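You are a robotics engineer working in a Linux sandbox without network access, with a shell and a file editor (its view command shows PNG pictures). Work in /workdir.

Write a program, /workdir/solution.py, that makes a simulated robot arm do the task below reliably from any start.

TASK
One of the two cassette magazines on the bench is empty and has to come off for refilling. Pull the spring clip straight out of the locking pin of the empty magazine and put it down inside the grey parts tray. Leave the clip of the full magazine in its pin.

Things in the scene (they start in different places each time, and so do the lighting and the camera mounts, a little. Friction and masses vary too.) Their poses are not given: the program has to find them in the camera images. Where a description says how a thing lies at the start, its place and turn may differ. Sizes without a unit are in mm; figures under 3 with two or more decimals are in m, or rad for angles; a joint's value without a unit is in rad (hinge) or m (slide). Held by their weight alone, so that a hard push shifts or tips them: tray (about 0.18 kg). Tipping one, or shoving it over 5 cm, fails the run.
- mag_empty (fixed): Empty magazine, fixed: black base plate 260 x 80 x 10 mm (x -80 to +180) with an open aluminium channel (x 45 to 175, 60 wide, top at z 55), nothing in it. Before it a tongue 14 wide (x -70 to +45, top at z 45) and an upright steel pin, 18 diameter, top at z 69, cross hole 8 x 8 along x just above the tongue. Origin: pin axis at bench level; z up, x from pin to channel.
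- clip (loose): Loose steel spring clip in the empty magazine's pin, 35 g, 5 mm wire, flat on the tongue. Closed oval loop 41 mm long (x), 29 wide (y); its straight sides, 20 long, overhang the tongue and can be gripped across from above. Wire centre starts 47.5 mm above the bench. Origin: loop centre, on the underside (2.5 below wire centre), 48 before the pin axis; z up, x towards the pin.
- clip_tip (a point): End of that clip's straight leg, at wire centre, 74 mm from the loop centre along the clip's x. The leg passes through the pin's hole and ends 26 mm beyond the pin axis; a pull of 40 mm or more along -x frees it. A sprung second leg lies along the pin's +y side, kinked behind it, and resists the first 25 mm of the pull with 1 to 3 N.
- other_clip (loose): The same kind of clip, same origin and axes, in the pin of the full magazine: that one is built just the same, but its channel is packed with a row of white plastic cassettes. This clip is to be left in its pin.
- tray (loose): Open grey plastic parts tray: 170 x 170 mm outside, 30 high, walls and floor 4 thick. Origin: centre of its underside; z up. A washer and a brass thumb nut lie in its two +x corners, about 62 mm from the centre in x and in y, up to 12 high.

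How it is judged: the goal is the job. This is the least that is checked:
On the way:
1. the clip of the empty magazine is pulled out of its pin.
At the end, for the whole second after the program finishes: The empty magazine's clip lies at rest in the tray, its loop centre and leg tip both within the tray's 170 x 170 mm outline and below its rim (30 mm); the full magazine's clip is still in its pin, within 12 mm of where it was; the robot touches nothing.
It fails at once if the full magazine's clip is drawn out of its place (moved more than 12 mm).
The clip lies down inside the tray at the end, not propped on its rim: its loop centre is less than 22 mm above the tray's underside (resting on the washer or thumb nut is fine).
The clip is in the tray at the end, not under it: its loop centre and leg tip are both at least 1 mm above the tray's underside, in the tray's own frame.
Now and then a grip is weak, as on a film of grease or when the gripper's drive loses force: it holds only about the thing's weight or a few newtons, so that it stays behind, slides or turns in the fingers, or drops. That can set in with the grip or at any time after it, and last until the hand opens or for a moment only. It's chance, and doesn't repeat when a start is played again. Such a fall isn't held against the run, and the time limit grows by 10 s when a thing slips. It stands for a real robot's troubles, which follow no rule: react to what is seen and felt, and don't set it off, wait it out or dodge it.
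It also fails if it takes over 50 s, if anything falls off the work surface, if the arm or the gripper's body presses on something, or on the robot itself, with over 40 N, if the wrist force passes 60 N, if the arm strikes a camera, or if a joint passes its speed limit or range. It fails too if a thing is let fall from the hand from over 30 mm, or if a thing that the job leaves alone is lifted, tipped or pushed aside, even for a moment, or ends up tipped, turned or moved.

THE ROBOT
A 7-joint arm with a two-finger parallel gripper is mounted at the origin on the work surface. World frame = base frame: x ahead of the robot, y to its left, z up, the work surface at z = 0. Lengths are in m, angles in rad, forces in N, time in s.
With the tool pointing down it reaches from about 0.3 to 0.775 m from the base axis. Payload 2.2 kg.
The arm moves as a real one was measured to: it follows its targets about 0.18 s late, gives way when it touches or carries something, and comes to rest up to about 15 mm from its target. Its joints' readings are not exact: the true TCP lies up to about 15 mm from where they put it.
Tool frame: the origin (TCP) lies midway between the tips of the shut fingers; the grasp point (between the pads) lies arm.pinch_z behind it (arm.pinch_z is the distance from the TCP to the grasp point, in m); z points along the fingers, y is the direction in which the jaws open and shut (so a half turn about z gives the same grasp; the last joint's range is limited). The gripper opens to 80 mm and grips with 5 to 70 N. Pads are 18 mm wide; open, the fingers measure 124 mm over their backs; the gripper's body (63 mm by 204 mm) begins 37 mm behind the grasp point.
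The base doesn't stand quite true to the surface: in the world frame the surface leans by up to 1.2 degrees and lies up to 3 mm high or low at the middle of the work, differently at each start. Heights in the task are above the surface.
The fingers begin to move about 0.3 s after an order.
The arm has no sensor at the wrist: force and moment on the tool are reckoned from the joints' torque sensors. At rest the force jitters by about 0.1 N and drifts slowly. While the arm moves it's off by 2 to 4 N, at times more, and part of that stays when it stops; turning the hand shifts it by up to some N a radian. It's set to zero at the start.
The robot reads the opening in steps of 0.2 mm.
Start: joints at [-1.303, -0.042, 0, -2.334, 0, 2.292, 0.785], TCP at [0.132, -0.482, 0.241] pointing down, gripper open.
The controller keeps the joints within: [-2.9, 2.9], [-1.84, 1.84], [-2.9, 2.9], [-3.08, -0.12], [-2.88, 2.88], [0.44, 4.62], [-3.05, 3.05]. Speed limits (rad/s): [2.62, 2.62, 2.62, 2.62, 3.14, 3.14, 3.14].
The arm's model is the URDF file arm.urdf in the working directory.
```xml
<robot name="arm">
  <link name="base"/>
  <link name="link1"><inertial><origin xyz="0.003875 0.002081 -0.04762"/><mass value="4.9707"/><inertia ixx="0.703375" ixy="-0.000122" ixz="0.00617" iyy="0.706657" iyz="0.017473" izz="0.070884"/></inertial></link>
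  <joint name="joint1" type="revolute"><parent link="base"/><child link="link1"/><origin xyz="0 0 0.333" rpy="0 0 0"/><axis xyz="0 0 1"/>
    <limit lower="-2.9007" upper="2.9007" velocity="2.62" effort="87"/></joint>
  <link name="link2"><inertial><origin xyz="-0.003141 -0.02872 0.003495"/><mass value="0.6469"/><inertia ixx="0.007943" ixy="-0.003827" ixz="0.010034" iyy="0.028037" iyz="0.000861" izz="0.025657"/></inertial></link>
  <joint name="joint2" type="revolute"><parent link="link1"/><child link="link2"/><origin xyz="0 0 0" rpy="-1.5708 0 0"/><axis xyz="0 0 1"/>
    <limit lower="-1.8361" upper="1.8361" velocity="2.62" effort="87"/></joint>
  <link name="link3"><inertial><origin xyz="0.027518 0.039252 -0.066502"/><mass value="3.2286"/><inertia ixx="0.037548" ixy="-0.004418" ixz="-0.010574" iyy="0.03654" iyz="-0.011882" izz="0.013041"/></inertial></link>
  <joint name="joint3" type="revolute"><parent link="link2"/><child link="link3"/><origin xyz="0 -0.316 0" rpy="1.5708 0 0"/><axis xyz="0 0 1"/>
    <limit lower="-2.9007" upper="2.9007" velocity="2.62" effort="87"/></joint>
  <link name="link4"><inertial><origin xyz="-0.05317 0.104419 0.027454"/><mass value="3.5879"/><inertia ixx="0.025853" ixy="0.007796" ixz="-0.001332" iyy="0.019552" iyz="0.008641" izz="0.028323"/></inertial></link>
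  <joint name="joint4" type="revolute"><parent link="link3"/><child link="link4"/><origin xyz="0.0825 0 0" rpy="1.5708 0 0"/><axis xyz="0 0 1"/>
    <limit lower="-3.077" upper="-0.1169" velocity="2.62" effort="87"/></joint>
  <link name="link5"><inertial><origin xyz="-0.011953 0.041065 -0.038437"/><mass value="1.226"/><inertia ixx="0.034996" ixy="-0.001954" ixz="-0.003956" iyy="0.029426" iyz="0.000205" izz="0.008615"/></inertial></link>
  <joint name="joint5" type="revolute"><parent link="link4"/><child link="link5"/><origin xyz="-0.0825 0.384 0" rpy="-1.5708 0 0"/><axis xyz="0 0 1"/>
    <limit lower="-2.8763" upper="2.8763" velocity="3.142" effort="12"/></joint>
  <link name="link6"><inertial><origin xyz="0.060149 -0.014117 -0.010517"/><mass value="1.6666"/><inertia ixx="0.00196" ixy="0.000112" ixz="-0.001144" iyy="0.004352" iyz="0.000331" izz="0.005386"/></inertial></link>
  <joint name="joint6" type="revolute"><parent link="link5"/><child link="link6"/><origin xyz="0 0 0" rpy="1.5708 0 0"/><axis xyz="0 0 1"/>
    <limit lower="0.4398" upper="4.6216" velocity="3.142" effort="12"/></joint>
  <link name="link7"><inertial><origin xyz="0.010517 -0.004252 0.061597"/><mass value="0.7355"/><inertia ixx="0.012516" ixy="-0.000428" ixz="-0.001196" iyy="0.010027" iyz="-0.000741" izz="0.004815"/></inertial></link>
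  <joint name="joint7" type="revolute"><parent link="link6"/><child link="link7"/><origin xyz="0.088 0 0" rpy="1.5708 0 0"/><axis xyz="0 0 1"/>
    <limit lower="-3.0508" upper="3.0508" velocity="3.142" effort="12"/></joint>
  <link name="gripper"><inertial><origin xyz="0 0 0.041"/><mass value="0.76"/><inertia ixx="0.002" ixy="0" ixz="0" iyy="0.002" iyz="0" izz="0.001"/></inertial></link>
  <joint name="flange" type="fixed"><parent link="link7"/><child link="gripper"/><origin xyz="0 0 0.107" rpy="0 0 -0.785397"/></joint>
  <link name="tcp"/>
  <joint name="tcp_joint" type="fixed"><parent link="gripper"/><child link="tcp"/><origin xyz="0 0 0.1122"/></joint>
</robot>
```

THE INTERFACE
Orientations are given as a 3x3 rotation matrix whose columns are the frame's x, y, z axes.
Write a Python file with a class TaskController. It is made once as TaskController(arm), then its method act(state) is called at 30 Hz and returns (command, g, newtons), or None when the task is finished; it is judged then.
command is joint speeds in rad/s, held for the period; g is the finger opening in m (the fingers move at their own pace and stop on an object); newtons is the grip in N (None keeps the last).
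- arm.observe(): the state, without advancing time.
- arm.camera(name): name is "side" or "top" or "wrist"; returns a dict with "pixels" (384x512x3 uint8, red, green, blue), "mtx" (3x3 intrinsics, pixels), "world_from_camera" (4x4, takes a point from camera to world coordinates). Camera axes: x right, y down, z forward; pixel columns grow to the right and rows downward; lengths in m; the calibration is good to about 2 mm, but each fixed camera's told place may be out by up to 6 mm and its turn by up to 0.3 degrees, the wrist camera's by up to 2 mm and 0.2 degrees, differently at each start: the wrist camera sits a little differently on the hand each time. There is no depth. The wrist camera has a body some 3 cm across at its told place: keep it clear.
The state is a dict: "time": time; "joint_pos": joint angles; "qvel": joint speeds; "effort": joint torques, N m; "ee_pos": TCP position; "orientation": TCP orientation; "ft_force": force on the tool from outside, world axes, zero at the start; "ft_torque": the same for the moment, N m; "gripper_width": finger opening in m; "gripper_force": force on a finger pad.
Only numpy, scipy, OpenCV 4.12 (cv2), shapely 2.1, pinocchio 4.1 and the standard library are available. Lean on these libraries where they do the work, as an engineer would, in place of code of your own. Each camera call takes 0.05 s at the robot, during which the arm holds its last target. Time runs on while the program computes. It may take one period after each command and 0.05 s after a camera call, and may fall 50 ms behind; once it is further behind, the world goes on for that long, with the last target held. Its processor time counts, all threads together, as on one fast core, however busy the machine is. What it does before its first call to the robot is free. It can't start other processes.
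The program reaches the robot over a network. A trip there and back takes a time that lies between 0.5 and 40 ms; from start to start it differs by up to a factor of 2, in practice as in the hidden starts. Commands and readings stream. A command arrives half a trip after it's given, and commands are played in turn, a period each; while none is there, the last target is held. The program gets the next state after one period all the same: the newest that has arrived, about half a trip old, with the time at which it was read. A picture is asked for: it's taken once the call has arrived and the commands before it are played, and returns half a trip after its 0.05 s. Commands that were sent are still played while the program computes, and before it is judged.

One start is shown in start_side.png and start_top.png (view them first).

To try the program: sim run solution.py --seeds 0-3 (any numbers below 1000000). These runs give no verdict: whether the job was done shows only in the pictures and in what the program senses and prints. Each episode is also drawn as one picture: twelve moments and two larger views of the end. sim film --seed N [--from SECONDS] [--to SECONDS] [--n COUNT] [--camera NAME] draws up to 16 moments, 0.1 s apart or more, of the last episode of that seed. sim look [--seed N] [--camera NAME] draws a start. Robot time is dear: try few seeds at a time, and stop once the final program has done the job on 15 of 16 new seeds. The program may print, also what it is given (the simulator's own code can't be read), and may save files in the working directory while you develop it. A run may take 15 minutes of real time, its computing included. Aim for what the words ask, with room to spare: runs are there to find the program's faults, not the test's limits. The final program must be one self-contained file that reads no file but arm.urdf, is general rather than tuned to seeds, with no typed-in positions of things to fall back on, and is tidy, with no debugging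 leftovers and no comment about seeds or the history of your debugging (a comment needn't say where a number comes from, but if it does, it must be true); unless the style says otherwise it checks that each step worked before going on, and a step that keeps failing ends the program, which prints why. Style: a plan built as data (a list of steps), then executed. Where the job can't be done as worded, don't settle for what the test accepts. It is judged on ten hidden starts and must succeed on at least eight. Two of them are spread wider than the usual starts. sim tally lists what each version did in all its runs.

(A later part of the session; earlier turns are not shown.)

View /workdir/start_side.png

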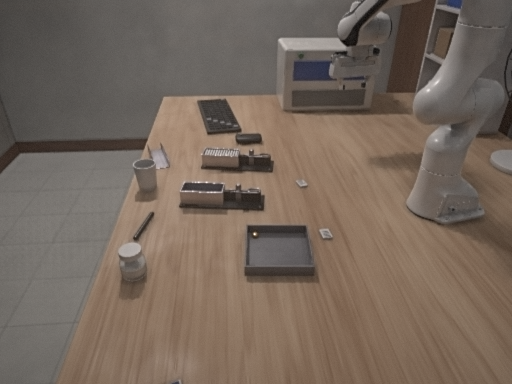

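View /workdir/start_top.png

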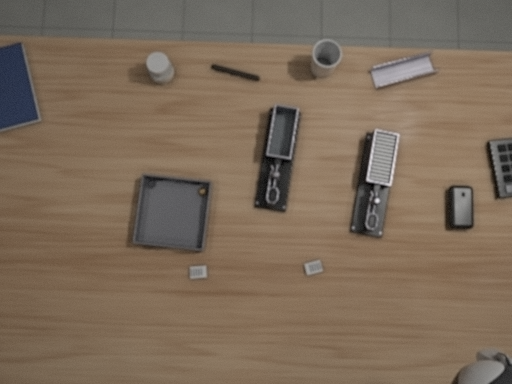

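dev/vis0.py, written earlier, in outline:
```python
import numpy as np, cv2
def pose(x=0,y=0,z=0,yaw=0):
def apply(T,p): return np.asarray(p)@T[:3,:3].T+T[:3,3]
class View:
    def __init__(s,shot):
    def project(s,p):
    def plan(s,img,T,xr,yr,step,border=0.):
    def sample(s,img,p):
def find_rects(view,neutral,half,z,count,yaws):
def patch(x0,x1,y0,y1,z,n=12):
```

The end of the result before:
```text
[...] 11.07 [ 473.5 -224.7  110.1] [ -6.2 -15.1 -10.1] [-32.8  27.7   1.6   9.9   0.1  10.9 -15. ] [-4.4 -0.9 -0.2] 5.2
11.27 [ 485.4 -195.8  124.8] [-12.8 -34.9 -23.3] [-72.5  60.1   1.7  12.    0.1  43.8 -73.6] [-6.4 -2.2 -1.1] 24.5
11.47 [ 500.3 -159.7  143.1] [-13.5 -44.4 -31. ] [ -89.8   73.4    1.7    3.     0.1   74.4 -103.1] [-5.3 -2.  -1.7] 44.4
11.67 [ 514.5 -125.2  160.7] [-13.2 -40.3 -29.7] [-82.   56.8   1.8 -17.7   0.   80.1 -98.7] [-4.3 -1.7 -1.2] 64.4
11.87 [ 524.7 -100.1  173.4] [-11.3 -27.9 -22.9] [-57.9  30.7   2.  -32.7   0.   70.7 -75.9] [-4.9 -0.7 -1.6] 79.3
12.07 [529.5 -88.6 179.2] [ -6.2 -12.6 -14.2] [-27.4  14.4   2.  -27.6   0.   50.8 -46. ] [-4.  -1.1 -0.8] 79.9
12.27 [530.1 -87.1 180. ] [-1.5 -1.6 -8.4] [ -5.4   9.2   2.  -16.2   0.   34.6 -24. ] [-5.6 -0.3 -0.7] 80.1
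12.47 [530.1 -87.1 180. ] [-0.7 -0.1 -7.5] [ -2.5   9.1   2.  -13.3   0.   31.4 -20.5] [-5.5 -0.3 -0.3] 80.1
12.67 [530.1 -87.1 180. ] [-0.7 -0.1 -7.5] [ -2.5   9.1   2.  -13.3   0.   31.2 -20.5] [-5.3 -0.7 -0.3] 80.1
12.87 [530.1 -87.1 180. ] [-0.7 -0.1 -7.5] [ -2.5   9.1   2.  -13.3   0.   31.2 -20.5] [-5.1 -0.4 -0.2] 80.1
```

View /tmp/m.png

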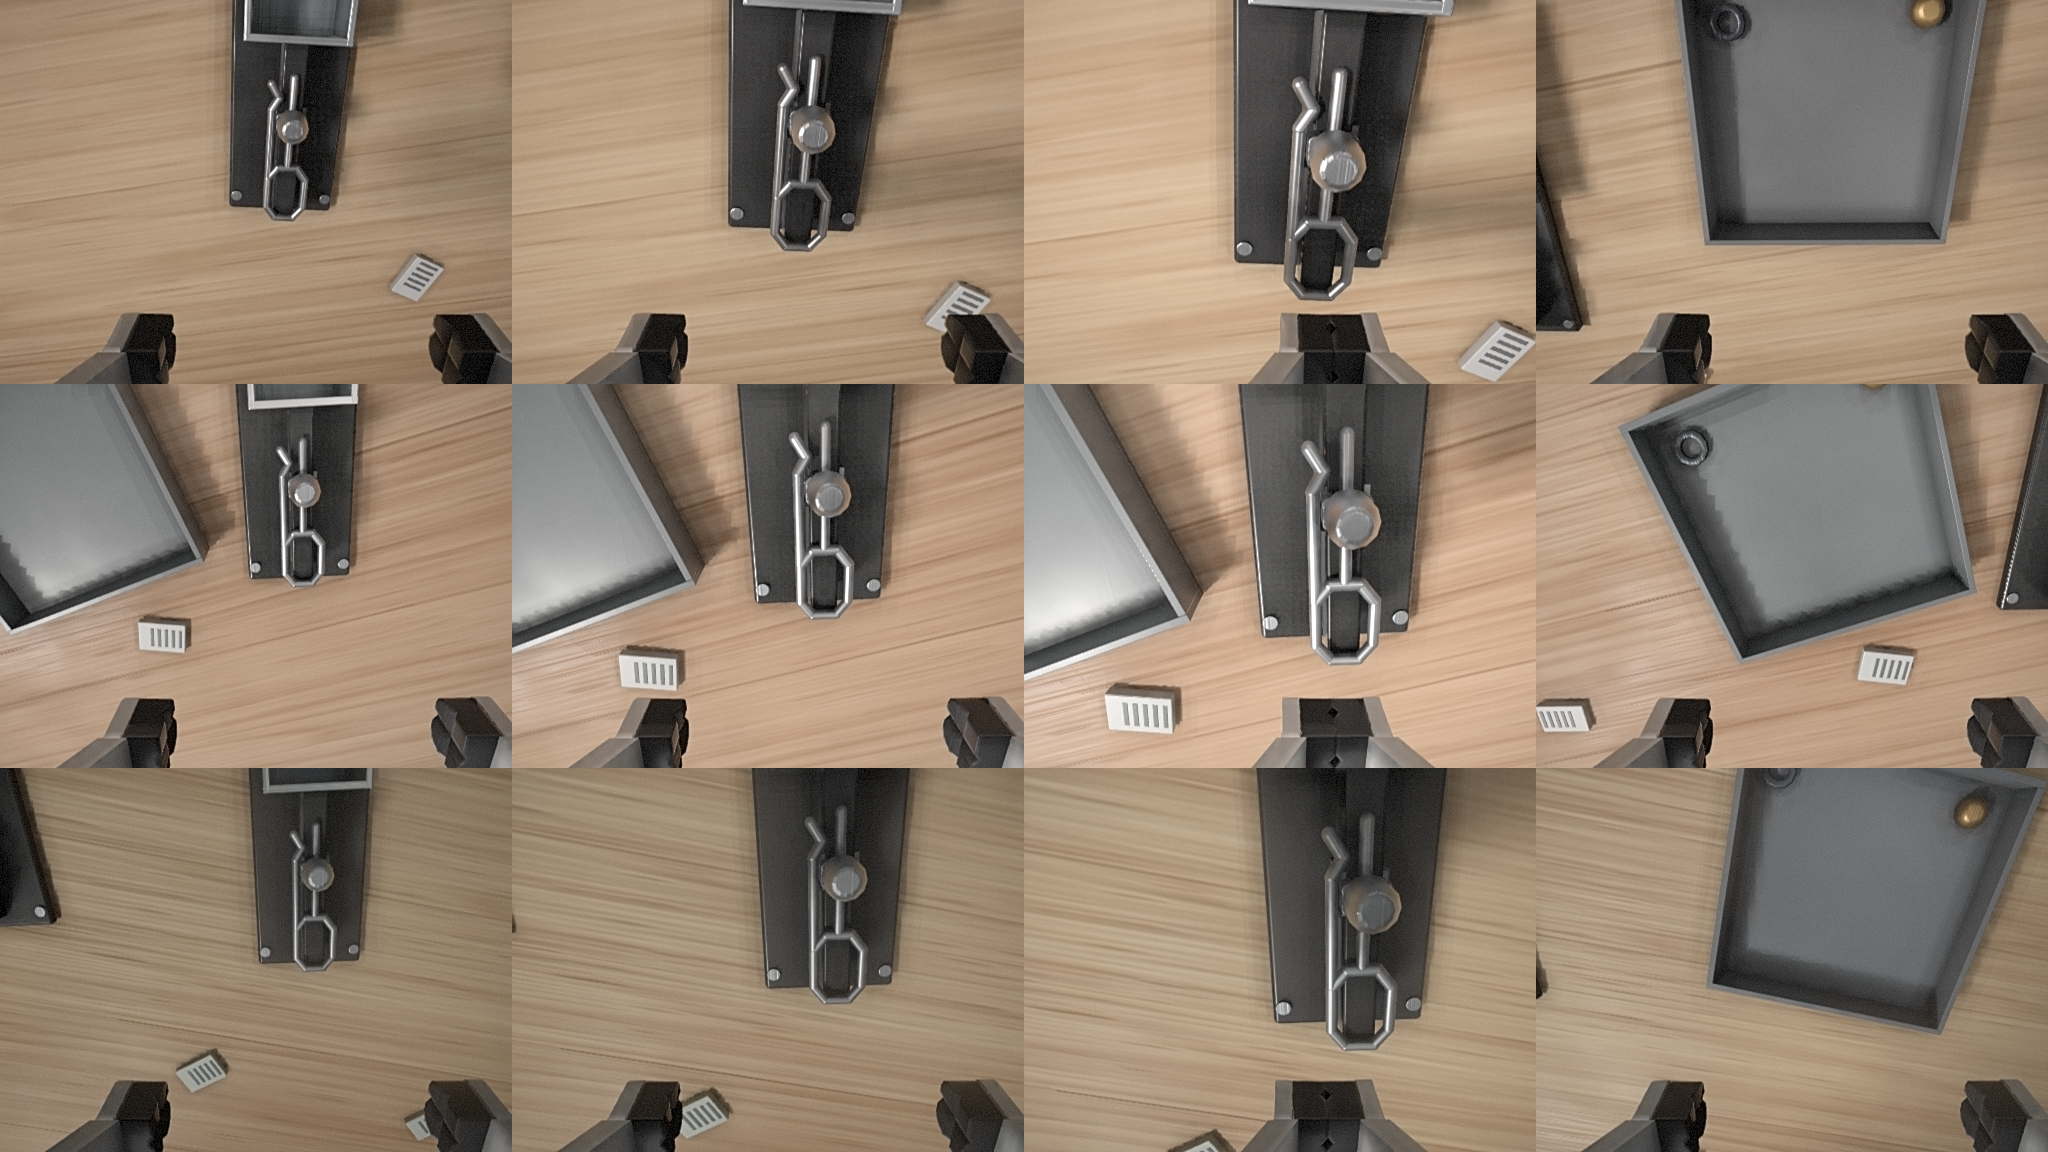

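```bash
cd /workdir; python3 - <<'E'
import pickle,glob,numpy as np,cv2,sys
sys.path.insert(0,'dev');from vis0 import *
fs=sorted(glob.glob('data/p1_*'))
log,shots,M,tr=pickle.load(open(fs[1],'rb'))
w=[s for s in shots if s[0]=='wrist']
a=cv2.resize(w[3][1]['pixels'][20:384,200:420,::-1],None,fx=3,fy=3,interpolation=cv2.INTER_CUBIC)
g=lambda x:(255*(x/255.)**.55).astype(np.uint8)
b=cv2.resize(g(w[2][1]['pixels'][293:384,150:470,::-1]),None,fx=4,fy=4,interpolation=cv2.INTER_CUBIC)
c=cv2.resize(g(w[1][1]['pixels'][293:384,np.r_[60:220,352:512],::-1]),None,fx=4,fy=4,interpolation=cv2.INTER_CUBIC)
d=cv2.resize(g(w[3][1]['pixels'][293:384,150:470,::-1]),None,fx=4,fy=4,interpolation=cv2.INTER_CUBIC)
cv2.imwrite('/tmp/m.png',np.hstack([a,np.vstack([b,c,d])]))
for s in w:
    st=s[2];T=np.eye(4);T[:3,:3]=st['orientation'];T[:3,3]=st['ee_pos']
    print((np.linalg.inv(T)@s[1]['world_from_camera'])[:3,3], st['gripper_width'])
# joint model
from scipy.optimize import least_squares
L=[pickle.load(open(f,'rb'))[0] for f in fs]
def sim(log,j,p):
    d,t1,tau,f=p
    t=np.array([l[0]['time'] for l in log]);q=np.array([l[1][j] for l in log]);m=np.array([l[0]['joint_pos'][j] for l in log])
    ts=np.r_[t[1:],t[-1]+1/30]
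    h=1/200;T=np.arange(0,t[-1],h);u=np.interp(T-d,ts,q);x=m[0];r=x;o=[]
    for ui in u:
        r+=(ui-r)*(1-np.exp(-h/t1)); e=r-x; x+=np.sign(e)*max(abs(e)-f,0)*(1-np.exp(-h/tau));o.append(x)
    return np.interp(t,T,o)-m
for j in (0,1,3,5,6):
  for log in L:
    r=least_squares(lambda p:sim(log,j,p),[.03,.05,.1,.01],bounds=([-.05,.002,.002,0],[.3,.3,.3,.1]),x_scale=[.01,.01,.01,.001],max_nfev=30)
    print(j,r.x.round(4),(np.std(r.fun)*1000).round(2))
E
```

View /tmp/m.png

```text
[ 0.08368536 -0.01273855 -0.09268918] 0.08007
[ 0.08368454 -0.01273903 -0.09268859] 0.08007
[ 0.08368407 -0.01274196 -0.09268195] 0.049926
[ 0.08368327 -0.0127385  -0.09268269] 0.00047099999999999996
[ 0.08368476 -0.01274443 -0.09268444] 0.08007
0 [0.1879 0.002  0.002  0.0061] 2.69
0 [0.1609 0.0269 0.002  0.0037] 1.92
0 [0.1965 0.002  0.002  0.0035] 2.29
1 [0.2379 0.0021 0.0059 0.0052] 8.98
1 [0.258  0.002  0.002  0.0077] 7.04
1 [0.1979 0.057  0.0268 0.0043] 8.27
3 [0.0509 0.0706 0.1289 0.0153] 7.13
3 [0.0629 0.0689 0.1437 0.0088] 4.89
3 [0.0569 0.0108 0.2272 0.0096] 5.62
5 [0.0955 0.002  0.1448 0.0164] 4.64
5 [0.1067 0.002  0.1487 0.0091] 6.09
5 [0.1155 0.002  0.1476 0.0111] 4.93
6 [0.1715 0.0024 0.0031 0.0188] 5.94
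6 [0.1259 0.002  0.063  0.026 ] 3.61
6 [0.1964 0.002  0.002  0.0263] 6.01
```

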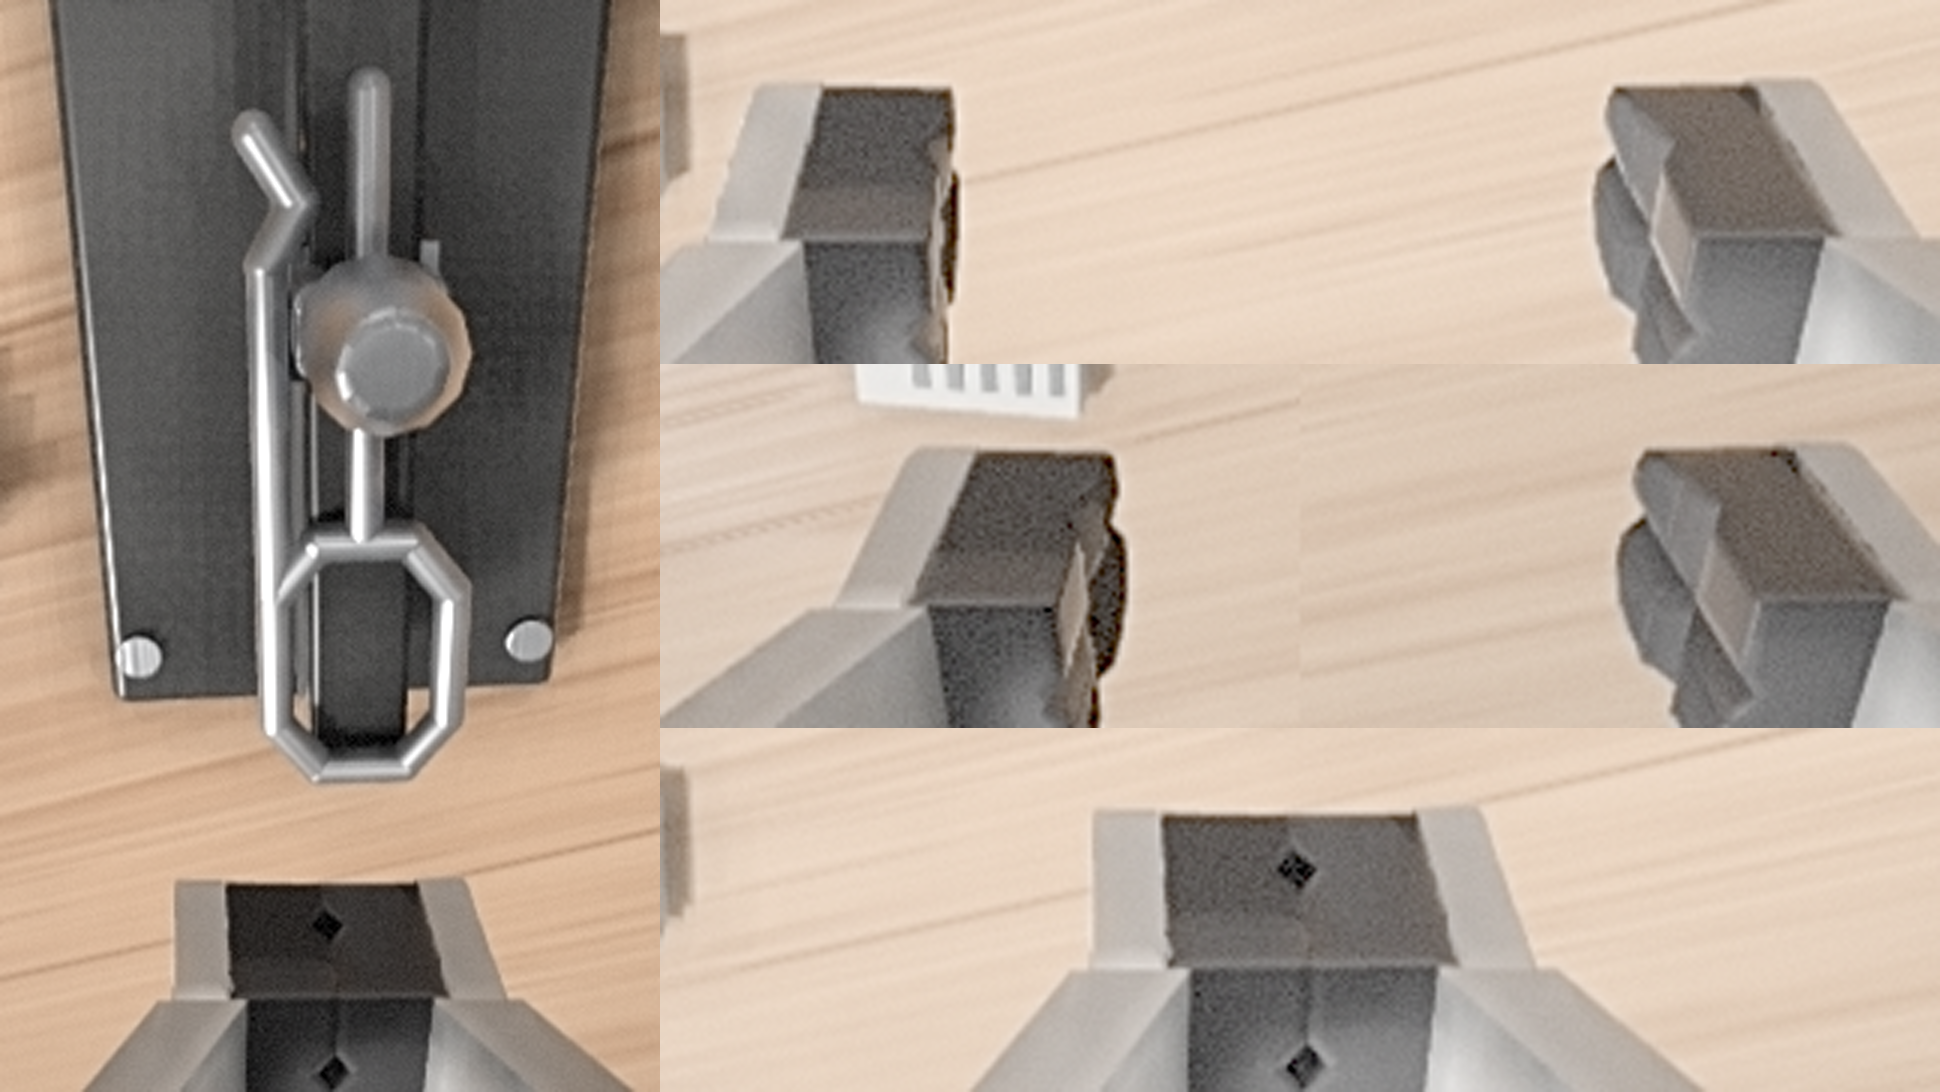

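```bash
cd /workdir; cat > dev/geo.py <<'E'
import pickle,glob,numpy as np,cv2,sys
sys.path.insert(0,'dev');from vis0 import *
from scipy.spatial.transform import Rotation as Rot
np.set_printoptions(precision=2,suppress=True)
def seg(a,b,step):
    a,b=np.array(a,float),np.array(b,float);n=max(int(np.linalg.norm(b-a)/step),1)
    return a+(b-a)*((np.arange(n)+.5)/n)[:,None],np.tile((b-a)/np.linalg.norm(b-a),(n,1))
c=[(.18,.04,.01),(-.08,.04,.01),(-.08,-.04,.01),(.18,-.04,.01)]
X,D=map(np.vstack,zip(*[seg(c[i],c[i+1],.003) for i in range(3)]))
def dT(d):
    T=np.eye(4);T[:3,:3]=Rot.from_rotvec(d[3:]).as_matrix();T[:3,3]=d[:3];return T
def fit(v,T0):
    img=cv2.GaussianBlur(v.rgb[...,0]-v.rgb[...,2],(0,0),1); d=np.zeros(6); sig=np.array([.02,.02,.02,.03,.03,.1])
    for r in (40,30,15,8,4,4):
        f=lambda d,X=X:v.project(apply(T0@dT(d),X))
        u=f(d);t=f(d,X+D*1e-3)-u;t/=np.linalg.norm(t,axis=1)[:,None];n=np.c_[-t[:,1],t[:,0]]
        s=np.arange(-r,r+.1,.25);P=(u[:,None]+s[None,:,None]*n[:,None]).astype(np.float32)
        pr=cv2.remap(img,P,None,cv2.INTER_LINEAR,borderValue=np.nan);g=np.nan_to_num(pr[:,8:]-pr[:,:-8]);k=g.argmax(1);e=s[4:-4][k];ok=g.max(1)>6
        J=np.array([((f(d+1e-5*np.eye(6)[i])-u)*n).sum(1)/1e-5 for i in range(6)]).T;x=np.zeros(6)
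        for _ in range(5):
            w=ok/(1+((e-J@x)/(r/6))**2);x=np.linalg.solve(J.T*w@J+np.diag(sig**-2)*4,J.T*w@e-4*d/sig**2)
        d+=x
    return T0@dT(d),d,np.median(abs(e[ok]))
rows=[]
for f in sorted(glob.glob('data/p1_*')):
    log,shots,M,tr=pickle.load(open(f,'rb'));w=[s for s in shots if s[0]=='wrist']
    for i in range(4):
        v=View(w[i][1]);T,d,e=fit(v,M);print(d*1000,e,(np.linalg.inv(M)@T@[-.048,0,.0475,1])[:3]*1000)
        if i==2:
            im=v.plan(w[i][1]['pixels'],T@pose(-.048,0,.0475),(-.04,.1),(-.03,.03),.000125)[::-1,:,::-1].copy()
            for x in range(-40,101,10): cv2.line(im,((x+40)*8,0),((x+40)*8,480),(0,255,0) if x else (0,0,255))
            for y in range(-30,31,10): cv2.line(im,(0,(y+30)*8),(1120,(y+30)*8),(0,255,0) if y else (0,0,255))
            rows.append(im)
cv2.imwrite('/tmp/m.png',np.vstack(rows))
E
python3 dev/geo.py
```

View /tmp/m.png

```text
[  1.3   -3.24   7.27   3.96 -23.34 -42.52] 0.25 [-47.76  -1.37  53.64]
[ -0.97  -1.67   7.6    5.36 -29.49 -37.3 ] 0.25 [-50.32  -0.1   53.67]
[ -2.39  -0.82   8.07   7.42 -28.59 -35.52] 0.25 [-51.7    0.56  54.18]
[ -2.32  -0.88   7.95   7.98 -28.73 -35.86] 0.25 [-51.64   0.49  54.05]
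[  5.64  -8.24   3.4   -0.49 -12.9   29.6 ] 0.25 [-42.94  -9.65  50.28]
[  4.96  -5.93   3.62  -2.34 -13.44  32.52] 0.25 [-43.65  -7.4   50.47]
[  4.39  -4.67   4.13  -6.86 -20.28  34.48] 0.25 [-44.54  -6.02  50.65]
[  4.34  -4.74   4.06  -4.56 -20.04  34.24] 0.25 [-44.58  -6.19  50.6 ]
[  5.82 -16.47   4.56  -6.1   -9.73  24.04] 0.25 [-42.63 -17.34  51.6 ]
[  4.85 -14.11   4.32  -8.12  -9.35  27.5 ] 0.25 [-43.58 -15.06  51.37]
[  4.28 -12.81   4.59 -10.5   -8.02  29.26] 0.25 [-44.09 -13.72  51.71]
[  4.32 -12.89   4.58  -9.49  -9.26  28.97] 0.25 [-44.11 -13.84  51.63]
```

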